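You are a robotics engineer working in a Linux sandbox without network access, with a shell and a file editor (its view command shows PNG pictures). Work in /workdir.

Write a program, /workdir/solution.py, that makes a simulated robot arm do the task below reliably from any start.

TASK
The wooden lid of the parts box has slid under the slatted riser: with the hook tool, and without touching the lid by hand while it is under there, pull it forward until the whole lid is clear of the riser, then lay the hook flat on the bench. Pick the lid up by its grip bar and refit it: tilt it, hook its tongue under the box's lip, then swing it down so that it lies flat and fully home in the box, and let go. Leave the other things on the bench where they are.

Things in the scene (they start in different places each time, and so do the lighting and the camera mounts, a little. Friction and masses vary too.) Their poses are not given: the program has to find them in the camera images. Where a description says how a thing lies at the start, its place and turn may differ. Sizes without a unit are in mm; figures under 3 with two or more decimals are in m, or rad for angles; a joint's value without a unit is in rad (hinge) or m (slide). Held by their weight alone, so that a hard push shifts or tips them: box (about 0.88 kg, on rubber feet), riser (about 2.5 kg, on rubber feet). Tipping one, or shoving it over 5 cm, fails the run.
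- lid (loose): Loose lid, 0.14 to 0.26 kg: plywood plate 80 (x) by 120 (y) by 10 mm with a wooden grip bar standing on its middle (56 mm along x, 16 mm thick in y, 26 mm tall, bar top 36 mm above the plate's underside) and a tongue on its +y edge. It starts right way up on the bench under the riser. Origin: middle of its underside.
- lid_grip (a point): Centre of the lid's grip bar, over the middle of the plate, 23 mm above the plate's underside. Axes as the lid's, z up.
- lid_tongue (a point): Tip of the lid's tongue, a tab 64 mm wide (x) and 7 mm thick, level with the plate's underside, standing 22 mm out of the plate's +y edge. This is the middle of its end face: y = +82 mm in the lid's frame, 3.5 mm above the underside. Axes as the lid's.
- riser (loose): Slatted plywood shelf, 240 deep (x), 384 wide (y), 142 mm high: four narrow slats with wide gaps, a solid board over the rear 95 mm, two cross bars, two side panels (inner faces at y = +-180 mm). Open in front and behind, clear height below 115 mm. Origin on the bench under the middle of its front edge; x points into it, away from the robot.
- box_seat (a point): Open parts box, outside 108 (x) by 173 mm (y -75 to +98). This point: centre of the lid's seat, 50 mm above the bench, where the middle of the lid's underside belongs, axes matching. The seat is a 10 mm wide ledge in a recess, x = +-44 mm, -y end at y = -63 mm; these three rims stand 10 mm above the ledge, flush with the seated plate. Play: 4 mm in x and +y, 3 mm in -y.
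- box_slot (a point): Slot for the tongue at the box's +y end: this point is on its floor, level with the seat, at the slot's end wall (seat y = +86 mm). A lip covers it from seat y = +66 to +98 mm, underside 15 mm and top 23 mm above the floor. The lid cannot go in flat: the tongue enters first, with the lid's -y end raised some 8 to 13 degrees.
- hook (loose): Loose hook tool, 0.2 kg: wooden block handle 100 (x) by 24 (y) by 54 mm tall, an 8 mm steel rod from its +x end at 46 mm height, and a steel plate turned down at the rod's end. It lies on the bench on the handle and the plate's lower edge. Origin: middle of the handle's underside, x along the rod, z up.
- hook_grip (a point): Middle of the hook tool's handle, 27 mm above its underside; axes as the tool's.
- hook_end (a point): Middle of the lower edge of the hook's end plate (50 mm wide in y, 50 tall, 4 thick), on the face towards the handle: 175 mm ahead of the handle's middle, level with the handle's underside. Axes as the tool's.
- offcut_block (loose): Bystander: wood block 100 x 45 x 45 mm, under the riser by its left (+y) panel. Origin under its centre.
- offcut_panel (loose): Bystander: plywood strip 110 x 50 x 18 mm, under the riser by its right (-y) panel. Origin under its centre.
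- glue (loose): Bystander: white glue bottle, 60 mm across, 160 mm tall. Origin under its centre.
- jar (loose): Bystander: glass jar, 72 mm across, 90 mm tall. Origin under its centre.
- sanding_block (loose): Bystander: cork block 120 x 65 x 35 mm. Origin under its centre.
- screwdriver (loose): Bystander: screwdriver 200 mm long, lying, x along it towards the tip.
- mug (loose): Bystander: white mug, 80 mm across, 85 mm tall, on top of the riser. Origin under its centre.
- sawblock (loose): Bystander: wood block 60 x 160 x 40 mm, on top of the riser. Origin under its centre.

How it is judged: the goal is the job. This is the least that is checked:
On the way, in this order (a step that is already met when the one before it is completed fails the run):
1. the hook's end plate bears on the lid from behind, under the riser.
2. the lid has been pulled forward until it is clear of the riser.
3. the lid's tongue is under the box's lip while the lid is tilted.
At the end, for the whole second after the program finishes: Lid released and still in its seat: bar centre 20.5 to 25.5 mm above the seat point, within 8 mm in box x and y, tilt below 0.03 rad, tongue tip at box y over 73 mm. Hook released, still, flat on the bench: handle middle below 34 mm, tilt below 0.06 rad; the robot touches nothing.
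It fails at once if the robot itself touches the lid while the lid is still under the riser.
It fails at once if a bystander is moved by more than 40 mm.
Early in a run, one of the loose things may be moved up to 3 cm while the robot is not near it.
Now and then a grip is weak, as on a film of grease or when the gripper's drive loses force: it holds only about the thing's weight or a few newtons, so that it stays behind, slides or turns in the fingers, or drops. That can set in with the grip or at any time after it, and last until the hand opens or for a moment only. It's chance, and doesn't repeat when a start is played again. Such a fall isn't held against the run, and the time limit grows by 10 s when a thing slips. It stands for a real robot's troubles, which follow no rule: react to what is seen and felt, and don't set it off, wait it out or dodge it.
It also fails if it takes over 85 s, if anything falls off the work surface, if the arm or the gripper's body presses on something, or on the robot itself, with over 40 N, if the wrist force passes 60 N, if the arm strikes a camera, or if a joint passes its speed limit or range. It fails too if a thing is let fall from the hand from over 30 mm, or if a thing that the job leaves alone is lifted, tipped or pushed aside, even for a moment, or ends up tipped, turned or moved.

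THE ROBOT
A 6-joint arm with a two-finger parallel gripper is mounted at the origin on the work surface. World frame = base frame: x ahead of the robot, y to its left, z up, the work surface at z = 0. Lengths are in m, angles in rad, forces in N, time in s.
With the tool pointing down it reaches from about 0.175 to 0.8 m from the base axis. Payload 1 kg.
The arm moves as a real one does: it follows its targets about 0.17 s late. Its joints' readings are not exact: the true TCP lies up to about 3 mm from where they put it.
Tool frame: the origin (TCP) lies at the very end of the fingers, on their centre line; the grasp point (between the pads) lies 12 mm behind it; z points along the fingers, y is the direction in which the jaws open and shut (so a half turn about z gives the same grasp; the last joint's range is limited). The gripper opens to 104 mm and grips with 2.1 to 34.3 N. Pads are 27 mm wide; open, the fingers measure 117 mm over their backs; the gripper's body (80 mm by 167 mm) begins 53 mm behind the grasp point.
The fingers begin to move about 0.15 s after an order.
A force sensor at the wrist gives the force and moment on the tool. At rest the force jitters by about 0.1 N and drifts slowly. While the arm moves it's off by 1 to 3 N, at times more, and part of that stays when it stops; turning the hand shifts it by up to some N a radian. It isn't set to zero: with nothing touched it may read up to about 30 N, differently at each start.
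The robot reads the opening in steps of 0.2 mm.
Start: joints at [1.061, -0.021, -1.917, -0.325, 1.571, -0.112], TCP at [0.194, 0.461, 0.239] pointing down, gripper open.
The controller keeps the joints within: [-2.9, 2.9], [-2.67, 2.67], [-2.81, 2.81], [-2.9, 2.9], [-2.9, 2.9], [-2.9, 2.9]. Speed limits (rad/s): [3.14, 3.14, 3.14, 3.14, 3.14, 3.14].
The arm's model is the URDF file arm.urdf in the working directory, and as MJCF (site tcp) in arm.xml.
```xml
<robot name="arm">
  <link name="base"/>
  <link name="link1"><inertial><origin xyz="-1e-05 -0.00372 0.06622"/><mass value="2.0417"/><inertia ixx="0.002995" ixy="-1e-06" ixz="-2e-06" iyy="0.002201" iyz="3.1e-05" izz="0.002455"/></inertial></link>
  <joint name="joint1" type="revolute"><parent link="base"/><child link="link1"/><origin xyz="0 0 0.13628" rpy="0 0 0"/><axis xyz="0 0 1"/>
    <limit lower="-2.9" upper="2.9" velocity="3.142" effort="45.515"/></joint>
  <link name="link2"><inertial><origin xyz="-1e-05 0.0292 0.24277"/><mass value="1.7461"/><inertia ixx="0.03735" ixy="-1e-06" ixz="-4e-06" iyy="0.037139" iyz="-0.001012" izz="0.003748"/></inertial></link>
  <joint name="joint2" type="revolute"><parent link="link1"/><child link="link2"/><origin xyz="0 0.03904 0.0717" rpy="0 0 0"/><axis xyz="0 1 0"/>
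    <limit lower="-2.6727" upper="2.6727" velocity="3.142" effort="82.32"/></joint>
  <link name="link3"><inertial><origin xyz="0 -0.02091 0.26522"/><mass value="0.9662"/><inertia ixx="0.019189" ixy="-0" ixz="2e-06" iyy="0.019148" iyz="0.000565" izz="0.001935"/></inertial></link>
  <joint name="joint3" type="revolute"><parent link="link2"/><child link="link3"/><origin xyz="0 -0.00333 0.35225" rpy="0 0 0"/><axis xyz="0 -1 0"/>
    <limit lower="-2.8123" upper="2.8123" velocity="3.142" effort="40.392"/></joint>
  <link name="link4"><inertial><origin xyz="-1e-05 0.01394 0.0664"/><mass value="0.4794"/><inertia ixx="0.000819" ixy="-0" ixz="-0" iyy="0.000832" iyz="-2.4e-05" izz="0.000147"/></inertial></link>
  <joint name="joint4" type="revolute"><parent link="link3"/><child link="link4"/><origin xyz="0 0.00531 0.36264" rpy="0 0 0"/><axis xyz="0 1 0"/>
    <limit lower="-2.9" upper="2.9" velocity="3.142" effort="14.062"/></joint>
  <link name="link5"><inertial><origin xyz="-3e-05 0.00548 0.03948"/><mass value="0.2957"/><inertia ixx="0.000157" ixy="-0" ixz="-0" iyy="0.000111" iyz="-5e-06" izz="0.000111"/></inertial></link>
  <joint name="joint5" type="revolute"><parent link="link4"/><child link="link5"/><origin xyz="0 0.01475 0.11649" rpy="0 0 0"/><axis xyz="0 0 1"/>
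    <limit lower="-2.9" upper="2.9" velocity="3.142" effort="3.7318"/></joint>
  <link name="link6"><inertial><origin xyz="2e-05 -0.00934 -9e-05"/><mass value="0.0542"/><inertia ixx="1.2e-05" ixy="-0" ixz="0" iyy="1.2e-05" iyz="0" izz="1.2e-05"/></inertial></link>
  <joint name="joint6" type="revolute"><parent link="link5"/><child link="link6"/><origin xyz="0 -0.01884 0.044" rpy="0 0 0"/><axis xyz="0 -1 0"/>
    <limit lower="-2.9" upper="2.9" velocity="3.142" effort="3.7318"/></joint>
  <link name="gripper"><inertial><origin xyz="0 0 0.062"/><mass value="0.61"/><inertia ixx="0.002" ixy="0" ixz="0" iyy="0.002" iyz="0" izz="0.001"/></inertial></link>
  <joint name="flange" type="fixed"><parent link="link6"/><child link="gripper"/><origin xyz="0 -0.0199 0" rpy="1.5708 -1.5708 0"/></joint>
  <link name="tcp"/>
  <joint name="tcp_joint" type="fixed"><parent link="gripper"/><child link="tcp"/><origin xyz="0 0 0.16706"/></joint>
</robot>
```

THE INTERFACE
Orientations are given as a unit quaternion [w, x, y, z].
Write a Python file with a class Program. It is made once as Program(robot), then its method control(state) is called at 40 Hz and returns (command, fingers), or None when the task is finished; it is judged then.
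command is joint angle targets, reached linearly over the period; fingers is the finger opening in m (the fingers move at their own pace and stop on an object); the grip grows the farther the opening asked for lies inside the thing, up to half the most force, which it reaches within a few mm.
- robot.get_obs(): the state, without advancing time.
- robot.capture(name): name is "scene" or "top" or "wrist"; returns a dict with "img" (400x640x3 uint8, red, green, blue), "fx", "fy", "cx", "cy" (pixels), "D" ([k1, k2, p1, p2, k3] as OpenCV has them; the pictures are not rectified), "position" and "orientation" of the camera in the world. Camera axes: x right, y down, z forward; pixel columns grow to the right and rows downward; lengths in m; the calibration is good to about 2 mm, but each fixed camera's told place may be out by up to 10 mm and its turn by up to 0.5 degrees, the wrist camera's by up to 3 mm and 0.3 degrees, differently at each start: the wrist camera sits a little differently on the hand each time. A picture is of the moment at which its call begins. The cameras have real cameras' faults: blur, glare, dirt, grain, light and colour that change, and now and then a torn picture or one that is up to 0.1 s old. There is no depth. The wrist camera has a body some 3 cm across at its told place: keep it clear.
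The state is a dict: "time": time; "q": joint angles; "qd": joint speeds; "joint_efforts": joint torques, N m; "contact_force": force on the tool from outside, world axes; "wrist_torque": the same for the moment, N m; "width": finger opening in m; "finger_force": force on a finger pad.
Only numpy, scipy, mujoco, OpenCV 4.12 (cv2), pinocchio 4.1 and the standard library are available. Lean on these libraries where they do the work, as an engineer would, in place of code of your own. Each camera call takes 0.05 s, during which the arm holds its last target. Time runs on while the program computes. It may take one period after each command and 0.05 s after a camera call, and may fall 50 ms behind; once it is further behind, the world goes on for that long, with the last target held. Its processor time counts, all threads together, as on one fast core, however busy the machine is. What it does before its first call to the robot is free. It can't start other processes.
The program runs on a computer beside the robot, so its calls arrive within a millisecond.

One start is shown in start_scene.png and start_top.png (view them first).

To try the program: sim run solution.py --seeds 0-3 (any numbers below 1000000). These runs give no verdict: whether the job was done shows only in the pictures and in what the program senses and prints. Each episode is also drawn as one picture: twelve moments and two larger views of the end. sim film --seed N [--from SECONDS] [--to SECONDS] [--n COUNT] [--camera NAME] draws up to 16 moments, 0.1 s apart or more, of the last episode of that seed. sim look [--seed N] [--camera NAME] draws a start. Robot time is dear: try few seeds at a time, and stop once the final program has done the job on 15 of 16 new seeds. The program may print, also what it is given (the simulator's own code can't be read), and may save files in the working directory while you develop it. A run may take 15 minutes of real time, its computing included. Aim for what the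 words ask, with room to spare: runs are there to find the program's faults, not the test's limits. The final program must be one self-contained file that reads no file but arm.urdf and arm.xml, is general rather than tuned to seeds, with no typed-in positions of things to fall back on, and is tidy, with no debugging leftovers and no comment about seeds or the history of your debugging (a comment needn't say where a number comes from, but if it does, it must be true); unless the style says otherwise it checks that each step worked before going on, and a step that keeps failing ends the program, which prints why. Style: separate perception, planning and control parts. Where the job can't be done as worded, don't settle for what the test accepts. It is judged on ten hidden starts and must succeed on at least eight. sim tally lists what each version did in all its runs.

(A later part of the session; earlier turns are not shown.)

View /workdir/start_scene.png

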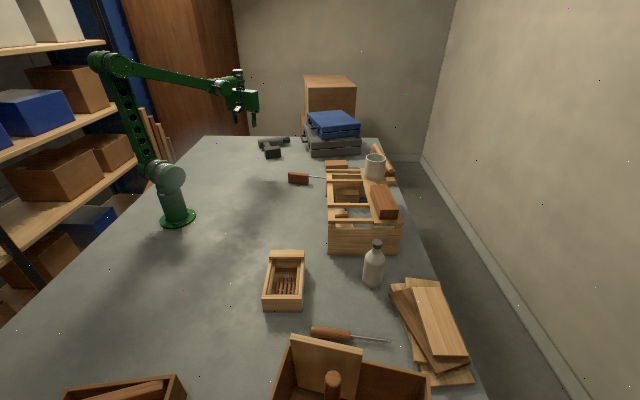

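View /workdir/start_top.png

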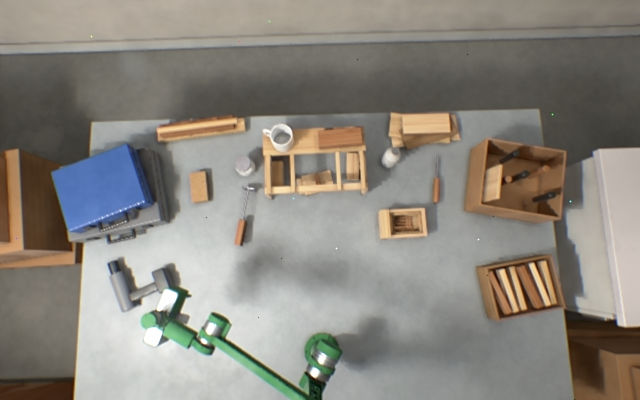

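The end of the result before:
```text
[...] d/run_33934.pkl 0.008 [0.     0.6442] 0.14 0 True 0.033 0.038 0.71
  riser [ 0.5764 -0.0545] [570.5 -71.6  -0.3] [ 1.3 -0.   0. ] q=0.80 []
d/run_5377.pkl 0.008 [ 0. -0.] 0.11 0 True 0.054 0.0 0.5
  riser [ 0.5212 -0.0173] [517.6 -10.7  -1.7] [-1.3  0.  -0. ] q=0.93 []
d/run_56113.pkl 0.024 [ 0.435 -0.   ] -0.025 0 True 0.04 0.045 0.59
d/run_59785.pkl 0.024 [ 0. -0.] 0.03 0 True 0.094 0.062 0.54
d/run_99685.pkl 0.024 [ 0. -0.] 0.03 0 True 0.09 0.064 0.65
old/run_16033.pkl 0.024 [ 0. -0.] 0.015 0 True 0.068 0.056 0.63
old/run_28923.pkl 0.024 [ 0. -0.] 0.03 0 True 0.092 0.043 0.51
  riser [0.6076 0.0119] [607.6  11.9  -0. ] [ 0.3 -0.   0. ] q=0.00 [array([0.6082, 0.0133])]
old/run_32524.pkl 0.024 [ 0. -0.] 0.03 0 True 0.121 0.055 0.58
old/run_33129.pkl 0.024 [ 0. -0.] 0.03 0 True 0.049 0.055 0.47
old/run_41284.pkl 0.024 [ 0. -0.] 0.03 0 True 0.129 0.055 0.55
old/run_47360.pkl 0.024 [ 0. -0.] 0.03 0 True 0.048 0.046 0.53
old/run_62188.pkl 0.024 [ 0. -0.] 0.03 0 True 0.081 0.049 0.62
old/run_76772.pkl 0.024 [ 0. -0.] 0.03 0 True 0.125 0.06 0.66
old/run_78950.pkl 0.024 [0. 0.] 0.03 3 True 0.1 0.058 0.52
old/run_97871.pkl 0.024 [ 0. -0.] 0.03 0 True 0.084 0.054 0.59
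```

```bash
cd /workdir && printf '305\n307\n' | xargs -P3 -I{} sh -c 'sim run dbg.py --seeds {} > r{}.txt 2>&1'; cat r305.txt r307.txt
```

```text
seed 305: ran (56.79 s, 2.92 s of it while the program computed)
  peaks (forces smoothed over 0.04 s; joint_speed as a share of its limit): {'wrist_N': 4.92, 'joint_speed': 0.56}
  printed:
    [  0.0 s] finding the things
    [  0.0 s] bringing the hook to the riser
    [  7.6 s] bringing the hook to the riser failed: the hook has been moved
    [  7.6 s] bringing the hook to the riser
    [ 17.2 s] pulling the lid out
    [ 38.1 s] measuring the box
    [ 40.6 s] refitting the lid
    [ 55.0 s] done: the lid is home and the hook lies on the bench
    d/run_33934.pkl
seed 305 drawn, picture: /workdir/pics/film_41_305.png
1 run
seed 307: ran (52.33 s, 2.58 s of it while the program computed)
  peaks (forces smoothed over 0.04 s; joint_speed as a share of its limit): {'wrist_N': 4.41, 'joint_speed': 0.57}
  printed:
    [  0.0 s] finding the things
    [  0.0 s] bringing the hook to the riser
    [ 12.5 s] pulling the lid out
    [ 33.7 s] measuring the box
    [ 36.3 s] refitting the lid
    [ 50.5 s] done: the lid is home and the hook lies on the bench
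    d/run_5377.pkl
seed 307 drawn, picture: /workdir/pics/film_42_307.png
1 run
```

View /workdir/pics/film_41_305.png

View /workdir/pics/film_42_307.png

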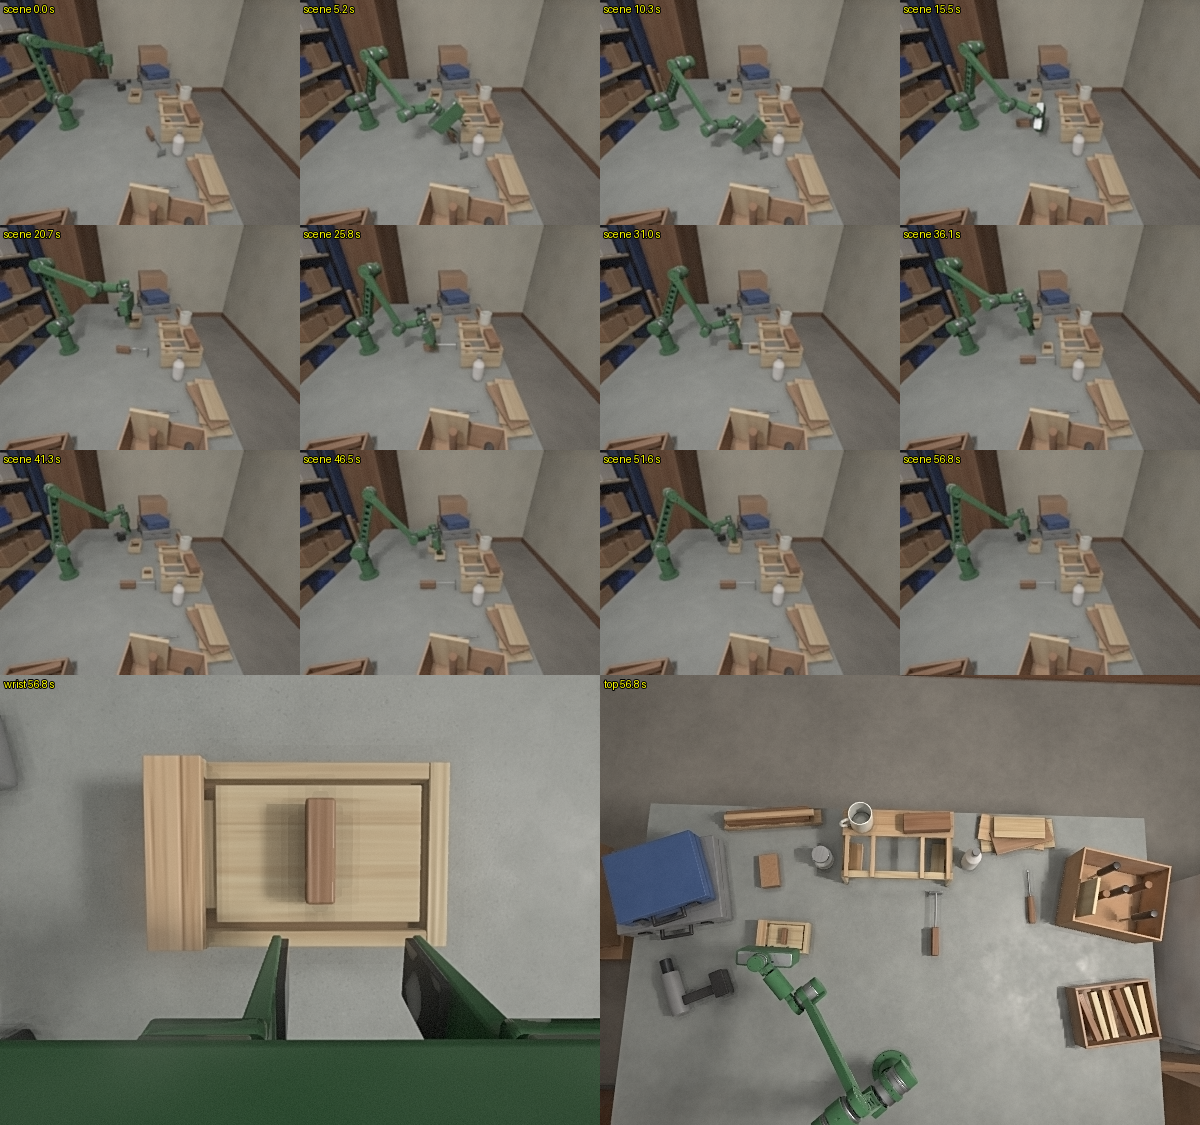

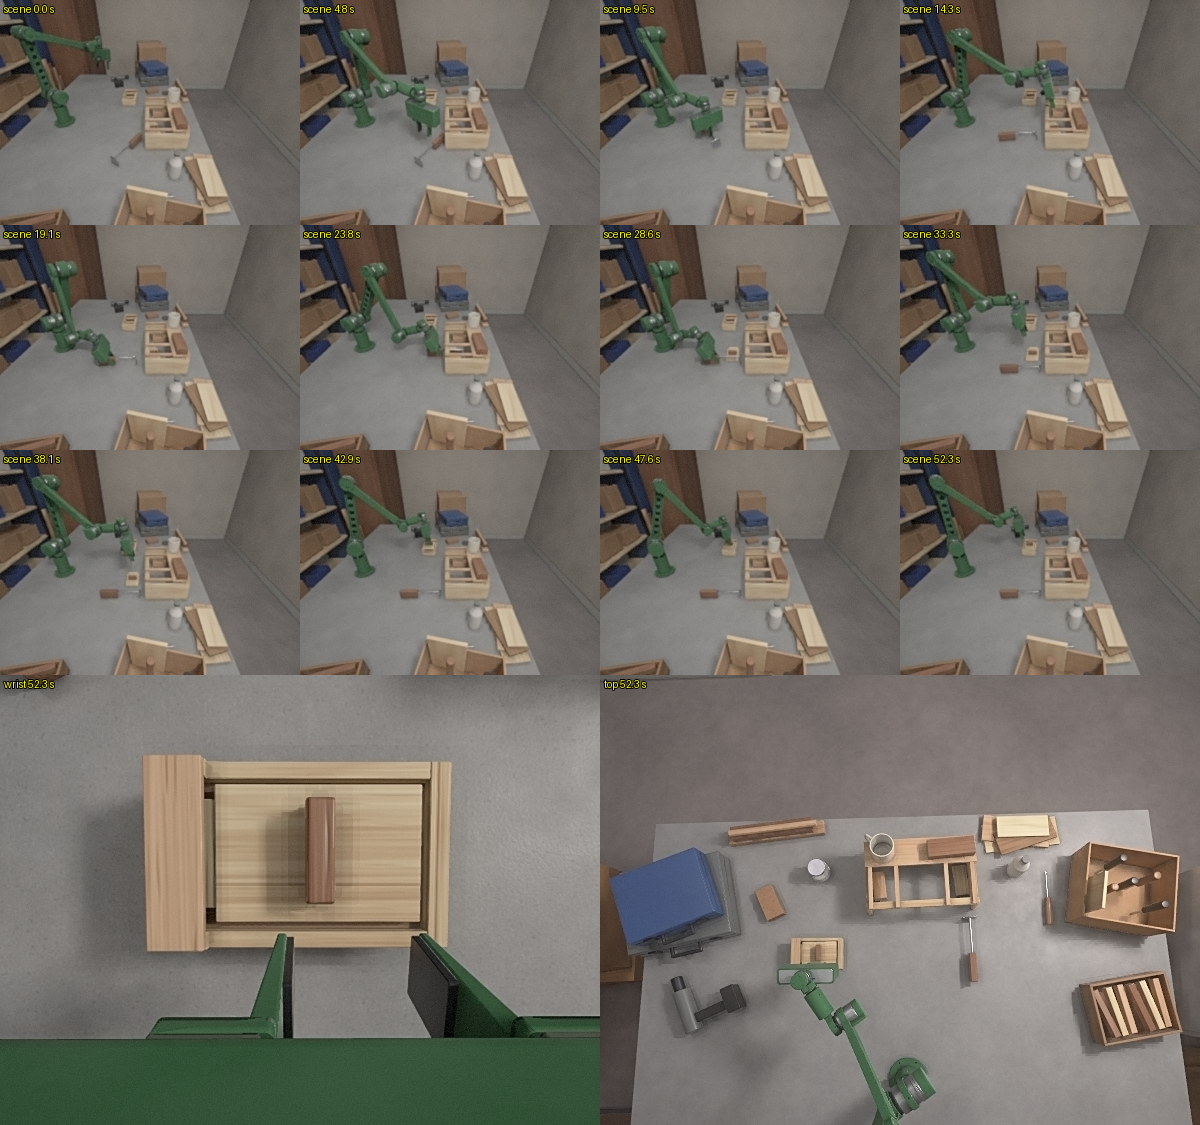

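```bash
cd /workdir && python v.py d/run_33934.pkl 0 22 | head -30; awk 'length>120' solution.py; python - <<'E'
import ast,re
s=open('solution.py').read();t=ast.parse(s)
names=set()
for n in ast.walk(t):
    if isinstance(n,(ast.FunctionDef,ast.ClassDef)):names.add(n.name)
    if isinstance(n,ast.Name) and isinstance(n.ctx,ast.Store):names.add(n.id)
    if isinstance(n,ast.alias):names.add(n.asname or n.name)
    if isinstance(n,ast.arg):names.add(n.arg)
print([n for n in names if len(re.findall(r'\b'+n+r'\b',s))<2])
E
grep -niE 'seed|debug|print|todo' solution.py; cat src/b_perc.py
```

View /workdir/m.png

```text
0 0.0 RISER [658.6  10.7  -0. ] [-0.1 -0.   0. ] q=0.85  d: [ 0.6 -1.3 -0. ] [-0.1 -0.   0. ] w103.7
0 0.0 BOX [452.5 396.    0. ] [-2.3 -0.   0. ] q=0.77  d: [ 0.5 -0.5  0. ] [ 1.7 -0.   0. ] w103.7
3 3.7 HOOK [ 590.6 -137.7   -1.7] [-68.7  -0.   -0. ] q=0.61  d: [ 0.5 -0.6 -1.7] [-0.1 -0.  -0. ] w54.0
3 3.7 HOOK_END [ 590.6 -137.9   -1.7] [-68.7  -0.   -0. ] q=0.71  d: [ 0.1 -0.1 -0. ] [ 0. -0.  0.] w54.0
3 3.7 RISER [659.6  -3.5  -2.2] [-0.4 -0.   0. ] q=0.86  d: [ 1.   1.8 -2.2] [-0.3 -0.   0. ] w54.0
5 7.6 HOOK [ 602.2 -154.3   -1.8] [-69.  -0.  -0.] q=0.68  d: [ 0.3 -0.6 -1.8] [-0.3 -0.  -0. ] w54.0
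5 7.6 HOOK_END [ 602.1 -154.4   -1.8] [-68.9  -0.   -0. ] q=0.71  d: [ 0.2 -0.1 -0. ] [ 0.1 -0.  -0. ] w54.0
6 8.7 HOOK [ 602.2 -153.9   -2.3] [-68.8  -0.   -0. ] q=0.68  d: [ 0.3 -1.1 -2.3] [ 0.1 -0.  -0. ] w54.0
6 8.7 HOOK_END [ 602.1 -154.    -2.3] [-68.8  -0.   -0. ] q=0.71  d: [ 0.  -0.2 -0. ] [ 0.1 -0.   0. ] w54.0
6 8.7 RISER [659.4  -3.2  -1.9] [-0.3 -0.   0. ] q=0.78  d: [ 0.8  1.4 -1.9] [ 0.1 -0.   0. ] w54.0
8 12.2 HOOK [ 602.6 -153.1   -1.1] [-68.3  -0.    0.1] q=0.66  d: [-0.8  0.3 -1.5] [ 0.5  0.  -0. ] w7.5
9 18.7 RISER [659.   -2.2  -2.1] [-0.2  0.   0. ] q=0.62  d: [ 0.6 -0.1 -2.1] [0.1 0.  0. ] w100.1
9 18.7 LID [710.    0.3  -2.8] [ 0.2 -0.   0. ] q=0.89  d: [-0.  -0.3 -2.8] [ 0.4 -0.   0. ] w100.1
10 20.7 HOOK [405.1 -37.5  -0.3] [-9.8 -0.  -0. ] q=0.70  d: [ 0.3 -0.2 -0.3] [ 0.2 -0.  -0. ] w54.0
10 20.7 HOOK_END [405.4 -37.6  -0.3] [-9.9 -0.  -0. ] q=0.85  d: [ 0.3 -0.   0. ] [-0.1 -0.  -0. ] w54.0
['Program']
1034:        print(f"[{self.arm.state['time']:5.1f} s] {text}")
# =============================================================================
# Perception
# =============================================================================

Fit = namedtuple("Fit", "pose quality")     # quality: share of the expected edges that were seen

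MAP_CELL = 0.004                            # bench maps: rows run along x, columns along y
MAP_ORIGIN = np.array([0.0, -0.7])
MAP_SIZE = (250, 350)
MAP_PLACES = np.dstack([*(np.indices(MAP_SIZE) * MAP_CELL + MAP_ORIGIN[:, None, None]), np.full(MAP_SIZE, 0.02)])
MAP_IN_REACH = np.abs(np.linalg.norm(MAP_PLACES, axis=-1) - 0.53) < 0.3

# How far a fit may stray from its guess: x, y, z, yaw, pitch, roll in the thing's own frame.
ON_BENCH = np.array([0.02, 0.02, 1e-4, 0.2, 1e-4, 1e-4])
UPRIGHT = np.array([0.02, 0.02, 0.003, 0.2, 1e-3, 1e-3])
IN_HAND = np.array([0.01, 0.003, 0.01, 0.02, 0.05, 0.005])
IN_HAND_LEVEL = np.array([0.01, 0.004, 0.004, 0.02, 0.003, 0.003])
AT_REST = np.array([0.003, 0.003, 0.0015, 0.03, 0.01, 0.01])


class View:
    """The rectified median of a few pictures from one camera, with the features used to fit shapes."""

    def __init__(self, shots, occluders=()):
        shot = shots[-1]
        self.matrix = np.array([[shot["fx"], 0, shot["cx"]], [0, shot["fy"], shot["cy"]], [0, 0, 1]])
        self.eye = np.array(shot["position"])
        self.axes = Rotation.from_quat(shot["orientation"], scalar_first=True).as_matrix()
        self.occluders = list(occluders)
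        a, b, c = (each["img"] for each in shots)
        median = np.clip(a, np.minimum(b, c), np.maximum(b, c))
        self.image = cv2.undistort(median, self.matrix, np.asarray(shot["D"])).astype(np.float32)

    def project(self, points):
        pixels = (points - self.eye) @ self.axes @ self.matrix.T
        return pixels[..., :2] / np.maximum(pixels[..., 2:], 1e-3)

    def from_above(self, image, z):
        """A bench map of the image, true to scale for things at height z."""
        cell_to_ray = np.column_stack([[0, MAP_CELL, 0], [MAP_CELL, 0, 0], [*MAP_ORIGIN, z] - self.eye])
        return cv2.warpPerspective(image, self.matrix @ self.axes.T @ cell_to_ray, MAP_SIZE[::-1],
                                   flags=cv2.INTER_LINEAR | cv2.WARP_INVERSE_MAP,
                                   borderMode=cv2.BORDER_REPLICATE)

    @cached_property
    def warmth(self):
        """Log of red over green and blue: high on wood, and hardly changed by shadows."""
        smooth = cv2.GaussianBlur(self.image, (0, 0), 0.8) + 10
        return np.log(smooth[..., 0]**2 / (smooth[..., 1] * smooth[..., 2]))

    @cached_property
    def warmth_slope(self):
        """Gradient of the warmth, its length saturating at one."""
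        slope = np.dstack([cv2.Sobel(self.warmth, -1, *order, scale=1 / 8) for order in ((1, 0), (0, 1))])
        return slope / (np.hypot(slope[..., :1], slope[..., 1:]) + 0.06)

    @cached_property
    def structure(self):
        """Colour structure tensor as (xx - yy, 2 xy, xx + yy), in units of a just noticeable edge."""
        opponent = np.float32([[0.33, 0.34, 0.33], [1, 0, -1], [0.7, -1.4, 0.7]])
        colour = cv2.transform(cv2.GaussianBlur(self.image, (0, 0), 0.7), opponent)
        dx, dy = (cv2.Sobel(colour, -1, *order, scale=1 / 8) for order in ((1, 0), (0, 1)))
        xx, xy, yy = (cv2.transform(each, np.ones((1, 3))) for each in (dx * dx, dx * dy, dy * dy))
        brightness = cv2.blur(colour[..., 0], (31, 31)) + 20
        tensor = np.dstack([xx - yy, 2 * xy, xx + yy]) / brightness[..., None]**2
        return tensor / (0.015**2 + 2 * np.median(tensor[::4, ::4, 2]))

    @cached_property
    def features(self):
        """Edge direction (as a doubled angle) and warmth slope, both saturating, for pose searches."""
        return np.dstack([self.structure[..., :2] / (self.structure[..., 2:] + 6), self.warmth_slope])


def sample(image, pixels):
    """Bilinear values of an image at a two-dimensional array of pixels; zero outside it."""
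    return cv2.remap(image, pixels.astype(np.float32), None, cv2.INTER_LINEAR)


def double_angle(normals):
    x, y = normals.T
    return np.column_stack([x * x - y * y, 2 * x * y])


class Outline:
    """The edges of a shape that one camera sees when the shape is near a given pose."""

    def __init__(self, view, shape, frame, occluders=(), most=1000):
        points, directions, warm = shape.edges
        world = transform(frame, points)
        pixels = view.project(world)
        seen = ((pixels > 5) & (pixels < np.array(view.image.shape[1::-1]) - 6)).all(1)
        for other, other_frame in [(shape, frame), *occluders, *view.occluders]:
            local = transform(inv(other_frame), np.vstack([view.eye, world]))
            seen &= ~other.cuts(local[0], local[1:]).any(1)
        seen = np.flatnonzero(seen)[::1 + seen.sum() // most]
        self.view, self.points, self.directions = view, points[seen], directions[seen]

        # On the silhouette of the warm blocks, note on which side of the edge they are.
        eye = transform(inv(frame), [view.eye])[0]
        aside = np.cross(self.points - eye, self.directions) * 0.004
        ahead, behind = (shape.cuts(eye, self.points + sign * aside, np.inf)[:, :shape.warm_count].any(1)
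                         for sign in (1, -1))
        self.warm_side = (ahead.astype(float) - behind) * warm[seen]

    def pixels(self, frame):
        return self.view.project(transform(frame, self.points))

    def normals(self, frame):
        along = self.view.project(transform(frame, self.points + 1e-3 * self.directions)) - self.pixels(frame)
        return along[:, ::-1] * [-1, 1] / (np.linalg.norm(along, axis=1, keepdims=True) + 1e-9)

    def scores(self, frame, shifts):
        """How well the picture agrees with the pose, for each world xy shift of it."""
        pixels, normals = self.pixels(frame), self.normals(frame)
        flow = np.stack([self.pixels(pose(*step) @ frame) - pixels for step in ((0.01, 0), (0, 0.01))]) / 0.01
        found = sample(self.view.features, pixels + np.tensordot(shifts, flow, 1))
        expected = np.hstack([double_angle(normals), normals * self.warm_side[:, None]])
        return found.reshape(len(shifts), -1) @ expected.astype(np.float32).ravel()

    def match(self, frame, radius):
        """For each sample: the best edge pixel along its normal, that normal, and the edge's strength."""
        pixels, normals = self.pixels(frame), self.normals(frame)
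        offsets = np.arange(-radius - 1, radius + 2)
        found = sample(self.view.structure, pixels[:, None] + offsets[:, None] * normals[:, None])
        profile = np.sqrt(np.maximum(np.vecdot(found[..., :2], double_angle(normals)[:, None]), 0))
        before, middle, after = profile[:, :-2], profile[:, 1:-1], profile[:, 2:]
        peaks = middle * ((middle > before) & (middle >= after))
        places = offsets[1:-1] + (after - before) / (2 * np.maximum(2 * peaks - before - after, 1e-6)) * (peaks > 0)
        best = np.arange(len(pixels)), (np.sqrt(peaks) * np.exp(-(places / radius)**2)).argmax(1)
        return pixels + places[best][:, None] * normals, normals, peaks[best]


def outlines_of(views, shape, frame, occluders, most=1000):
    outlines = [Outline(view, shape, frame, occluders, most) for view in views]
    return [outline for outline in outlines if len(outline.points) >= 20]


def search(views, shape, guess, span, step, turn, turn_step, occluders=()):
    """Grid search over place (+-span) and heading (+-turn) about a guess: (pose, score)."""
    outlines = outlines_of(views, shape, guess, occluders, most=200)
    if not outlines:
        return guess, 0.0
    ticks = np.arange(-span, span + 1e-6, step)
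    shifts = np.stack(np.meshgrid(ticks, ticks), -1).reshape(-1, 2)
    centre = pose(*guess[:3, 3])
    turned = centre @ pose(yaw=np.arange(-turn, turn + 1e-6, turn_step)) @ inv(centre) @ guess
    scores = np.array([sum(outline.scores(frame, shifts) for outline in outlines) for frame in turned])
    i, j = np.unravel_index(scores.argmax(), scores.shape)
    return pose(*shifts[j]) @ turned[i], scores[i, j] / (40 + sum(len(outline.points) for outline in outlines))


def refine(views, shape, guess, freedom, occluders=(), radii=(5, 3, 2)):
    """Pull a shape's edges on to the pictures' edges by robust least squares."""
    def residuals(change, matches, scale):
        frame = guess @ pose(*(change * freedom))
        terms = [change]
        for outline, found, normals, strength in matches:
            miss = np.vecdot(outline.pixels(frame) - found, normals)
            terms.append(0.4 * np.tanh(strength / 2) * miss / np.hypot(1, miss / scale))
        return np.concatenate(terms)

    change, frame = np.zeros(6), guess
    for radius in radii:
        outlines = outlines_of(views, shape, frame, occluders)
        if not outlines:
            return Fit(guess, 0.0)
        matches = [(outline, *outline.match(frame, radius)) for outline in outlines]
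        change = least_squares(residuals, change, args=(matches, 0.7 * radius), ftol=1e-3, max_nfev=8).x
        frame = guess @ pose(*(change * freedom))
    seen = [(np.abs(np.vecdot(outline.pixels(frame) - found, normals)) < 1.3) & (strength > 1)
            for outline, found, normals, strength in matches]
    return Fit(frame, np.concatenate(seen).mean())


def map_values(bench_map, points):
    cells = np.moveaxis((points[..., :2] - MAP_ORIGIN) / MAP_CELL, -1, 0)
    return ndimage.map_coordinates(bench_map, cells, order=0, mode="nearest")


def distance_map(hull, frame):
    return hull.distance(transform(inv(frame), MAP_PLACES))


def wood_map(view, z, gain=2.5):
    """Bench map that is about one on wood and about zero on the bench; a low gain favours red wood."""
    warmth = view.from_above(view.warmth, z)
    bench, wood = np.percentile(warmth[MAP_IN_REACH], (45, 93))
    return np.clip(gain * (warmth - bench) / max(wood - bench, 0.2), -0.12 * gain, 1).astype(np.float32)


def find_patches(wood, size, yaws, count, taken=()):
    """Poses of the best free-standing wooden rectangles of a size, in reach and off the taken places."""
    border = 0.02
    half = int((np.hypot(*size) / 2 + border) / MAP_CELL) + 2
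    x, y = np.mgrid[-half:half + 1, -half:half + 1] * MAP_CELL
    scores = []
    for yaw in yaws:
        inset = np.minimum(size[0] / 2 - np.abs(x * np.cos(yaw) + y * np.sin(yaw)),
                           size[1] / 2 - np.abs(y * np.cos(yaw) - x * np.sin(yaw)))
        inside = np.clip(inset / MAP_CELL + 0.5, 0, 1)
        around = np.clip((inset + border) / MAP_CELL + 0.5, 0, 1) - inside
        scores.append(cv2.filter2D(wood, -1, np.float32(inside / inside.sum() - around / around.sum())))
    scores = np.array(scores)
    allowed = np.all([MAP_IN_REACH] + [distance_map(*each) > 0.02 for each in taken], axis=0)
    best, patches = np.where(allowed, scores.max(0), -9), []
    for _ in range(count):
        column, row = cv2.minMaxLoc(best)[3]
        patches.append(pose(*MAP_PLACES[row, column, :2], yaw=yaws[scores[:, row, column].argmax()]))
        cv2.circle(best, (column, row), int(size[0] / 2 / MAP_CELL), -9, -1)
    return patches


def best_of(top, shape, guesses, span, turn):
    """Fit of a thing on the bench in the top view, from the most promising of the guesses."""
    for _ in range(2):
        found = [search([top], shape, guess, span, 0.004, turn, turn / 4) for guess in guesses]
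        guesses = [frame for frame, _ in found]
    frame, _ = max(found, key=lambda each: each[1])
    fits = []
    for x, y in product((0, -0.016, 0.016), repeat=2):      # parallel edges can hold the search one edge off
        fits.append(refine([top], shape, frame @ pose(x, y), ON_BENCH, radii=(3, 2)))
        if fits[-1].quality > 0.65:
            break
    return max(fits, key=lambda fit: fit.quality)


def find_riser(top):
    patches = find_patches(wood_map(top, 0.14), (0.24, 0.384), np.linspace(-0.36, 0.36, 7), 3)
    return best_of(top, RISER, [patch @ pose(-0.11) for patch in patches], 0.06, 0.16)


def find_box(top, riser):
    patches = find_patches(wood_map(top, 0.06), (0.108, 0.173), np.linspace(-0.8, 0.8, 11), 5, [(RISER_HULL, riser)])
    return best_of(top, BOX, [patch @ pose(y=-0.0115) for patch in patches], 0.036, 0.28)


def find_hooks(views, riser, box):
    """Poses of the things most like the hook, best first.  Handles are looked for in the first view."""
    wood, taken, found = wood_map(views[0], 0.04, gain=1.2), [(RISER_HULL, riser), (BOX_HULL, box)], []
    handle = [(along, 0, 0) for along in np.linspace(-0.035, 0.035, 8)]
    beside_rod = list(product((0.08, 0.11, 0.14, 0.17), (-0.02, 0, 0.02), (0,)))

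    def rate(guess):
        """Edge agreement, with credit for wood on the handle and a penalty for wood by the steel rod."""
        frame, score = search(views, HOOK, guess, 0.016, 0.004, 0.15, 0.03, taken)
        on_handle, by_rod = (map_values(wood, transform(frame, each)).mean() for each in (handle, beside_rod))
        return frame, score + 0.3 * min(on_handle, 0.7) - 0.3 * max(by_rod, 0.1)

    for each_map in (wood, wood_map(views[0], 0.04)):       # the second still shows a handle paled by glare
        for patch in find_patches(each_map, (0.102, 0.03), np.arange(0, np.pi, np.pi / 20), 4, taken):
            if all(distance(patch, frame) > 0.04 for frame, _ in found):
                found.append(max(rate(patch), rate(patch @ pose(yaw=np.pi)), key=lambda each: each[1]))
    return [frame for frame, _ in sorted(found, key=lambda each: -each[1])]


def clutter_in(view, hook, least_edge, hook_margin):
    """Bench map of how surely one view shows something other than the hook at or near each place.

    Layer 0 has everything.  Layer 1 leaves out wood, and so keeps the tall bystanders, the jar and
    the glue bottle, without the low ones that the gripper's body passes over.
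    """
    per_metre = view.matrix[0, 0] / view.eye[2]
    sharp = np.clip((np.sqrt(cv2.GaussianBlur(view.structure[..., 2], (0, 0), 1)) - least_edge) / 2, 0, 1)
    off_hook = np.ones(sharp.shape, np.uint8)
    for pixel in view.project(transform(hook, HOOK.edges[0])):
        cv2.circle(off_hook, tuple(pixel.round().astype(int)), round(hook_margin * per_metre), 0, -1)

    # Next to the hook, what is neither brighter nor warmer than the bench is probably its shadow.
    grey = cv2.GaussianBlur(view.image[..., 1], (0, 0), 1)
    bench = cv2.medianBlur(grey.astype(np.uint8), 2 * round(0.08 * per_metre) + 1)
    wood = view.warmth > np.median(view.warmth) + 0.25
    solid = ((grey > 1.12 * bench) | wood) & (off_hook > 0)
    shadow = (cv2.distanceTransform(off_hook, cv2.DIST_L2, 3) < 0.045 * per_metre) & ~ndimage.maximum_filter(solid, 7)
    sharp *= off_hook * np.where(shadow, 0.3, 1)

    sharp = np.pad(sharp[10:-10, 10:-10], 10)
    by_wood = ndimage.maximum_filter(ndimage.minimum_filter(wood, 3), round(0.036 * per_metre))
    found = view.from_above(np.dstack([sharp, sharp * ~by_wood]), MAP_PLACES[0, 0, 2])
    cells = np.nonzero(found[..., 0])
    for (gripper, tool), nudge in product(view.occluders, product((-0.012, 0.012), (-0.012, 0.012), (0,))):
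        local = transform(inv(tool), np.vstack([view.eye, MAP_PLACES[cells] + nudge]))
        found[cells] *= ~gripper.cuts(local[0], local[1:]).any(1, keepdims=True)
    return cv2.GaussianBlur(cv2.dilate(found, cv2.getStructuringElement(cv2.MORPH_ELLIPSE, (7, 7))), (0, 0), 2.5)


def wide_clutter(top, hook):
    """Clutter on the whole bench, shifted to put the hook at its given pose: that takes out the camera's error."""
    seen, _ = search([top], HOOK, hook, 0.056, 0.004, 0.21, 0.03)
    return ndimage.shift(clutter_in(top, seen, 1.2, 0.016), [*(hook - seen)[:2, 3] / MAP_CELL, 0], order=1)


def close_clutter(wrist, hook):
    """Clutter round the hook, more exactly placed than the top camera can tell."""
    return clutter_in(wrist, hook, 2.0, 0.014)


def locate(view, shape, guesses, occluders=(), span=0.048, turn=0.3, freedom=UPRIGHT):
    """Pose of a thing in a close view, given rough guesses of which one is about right."""
    frame, _ = max((search([view], shape, guess, span, 0.003, turn, 0.03, occluders) for guess in guesses),
                   key=lambda each: each[1])
    frame, _ = search([view], shape, frame, 0.009, 0.001, 0.03, 0.015, occluders)
    return refine([view], shape, frame, freedom, occluders)


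def locate_hook(view, guess, riser):
    """Pose of the hook in a close view, or None.  Other things have handles too, so its plate must be seen."""
    hook = locate(view, HOOK, [guess], [(RISER, riser)], span=0.06)
    under_riser = RISER_HULL.distance((inv(riser) @ hook.pose @ pose(HOOK_REACH))[:3, 3]) < 0.005
    end = refine([view], HOOK_END, hook.pose, ON_BENCH / 10, radii=(3, 2))
    return level(hook.pose) if hook.quality > 0.35 and (under_riser or end.quality > 0.35) else None


def evidence(view, shape, frame, occluders):
    """Sum over a shape's visible edge samples: positive where the picture has that edge, negative where not."""
    outline = Outline(view, shape, frame, occluders)
    return outline.scores(frame, np.zeros((1, 2)))[0] - 0.25 * len(outline.points) if len(outline.points) else 0.0


def locate_lid_at_box(view, box):
    """Fit of a lid that lies in or on the box.

    Each way in which the lid can come to rest is fitted; the one that best explains
    the edges of the lid and of the uncovered parts of the box wins.
    """
    rests = [(pose(z=SEAT_HEIGHT), 0.004),                              # home
             (pose(y=-0.017, z=0.056, roll=-0.075), 0.014),             # on the end rim
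             (pose(y=-0.05, z=0.058, roll=-0.1), 0.02),
             (pose(y=0.02, z=0.064, roll=0.2), 0.024),                  # on the lip
             (pose(y=0.065, z=0.073), 0.024)]
    for side in (-1, 1):                                                # on a side rim, or on two rims
        rests += [(pose(side * 0.012, z=0.055, pitch=-side * 0.13), 0.006),
                  (pose(side * 0.022, -0.025, 0.06), 0.018)]
    lip = [(BOX_LIP, box)]
    found = [(evidence(view, BOX, box, []), Fit(box, 0.0))]             # no lid at all
    for rest, span in rests:
        frame, _ = search([view], LID_ON_WOOD, box @ rest, span, min(span / 4, 0.002), 10 * span, 0.02, lip)
        fit = refine([view], LID_ON_WOOD, frame, AT_REST, lip, radii=(3, 2))
        score = evidence(view, LID_ON_WOOD, fit.pose, lip) + evidence(view, BOX, box, [(LID_OVERSIZE, fit.pose)])
        found.append((score, fit))
    return max(found, key=lambda each: each[0])[1]
```

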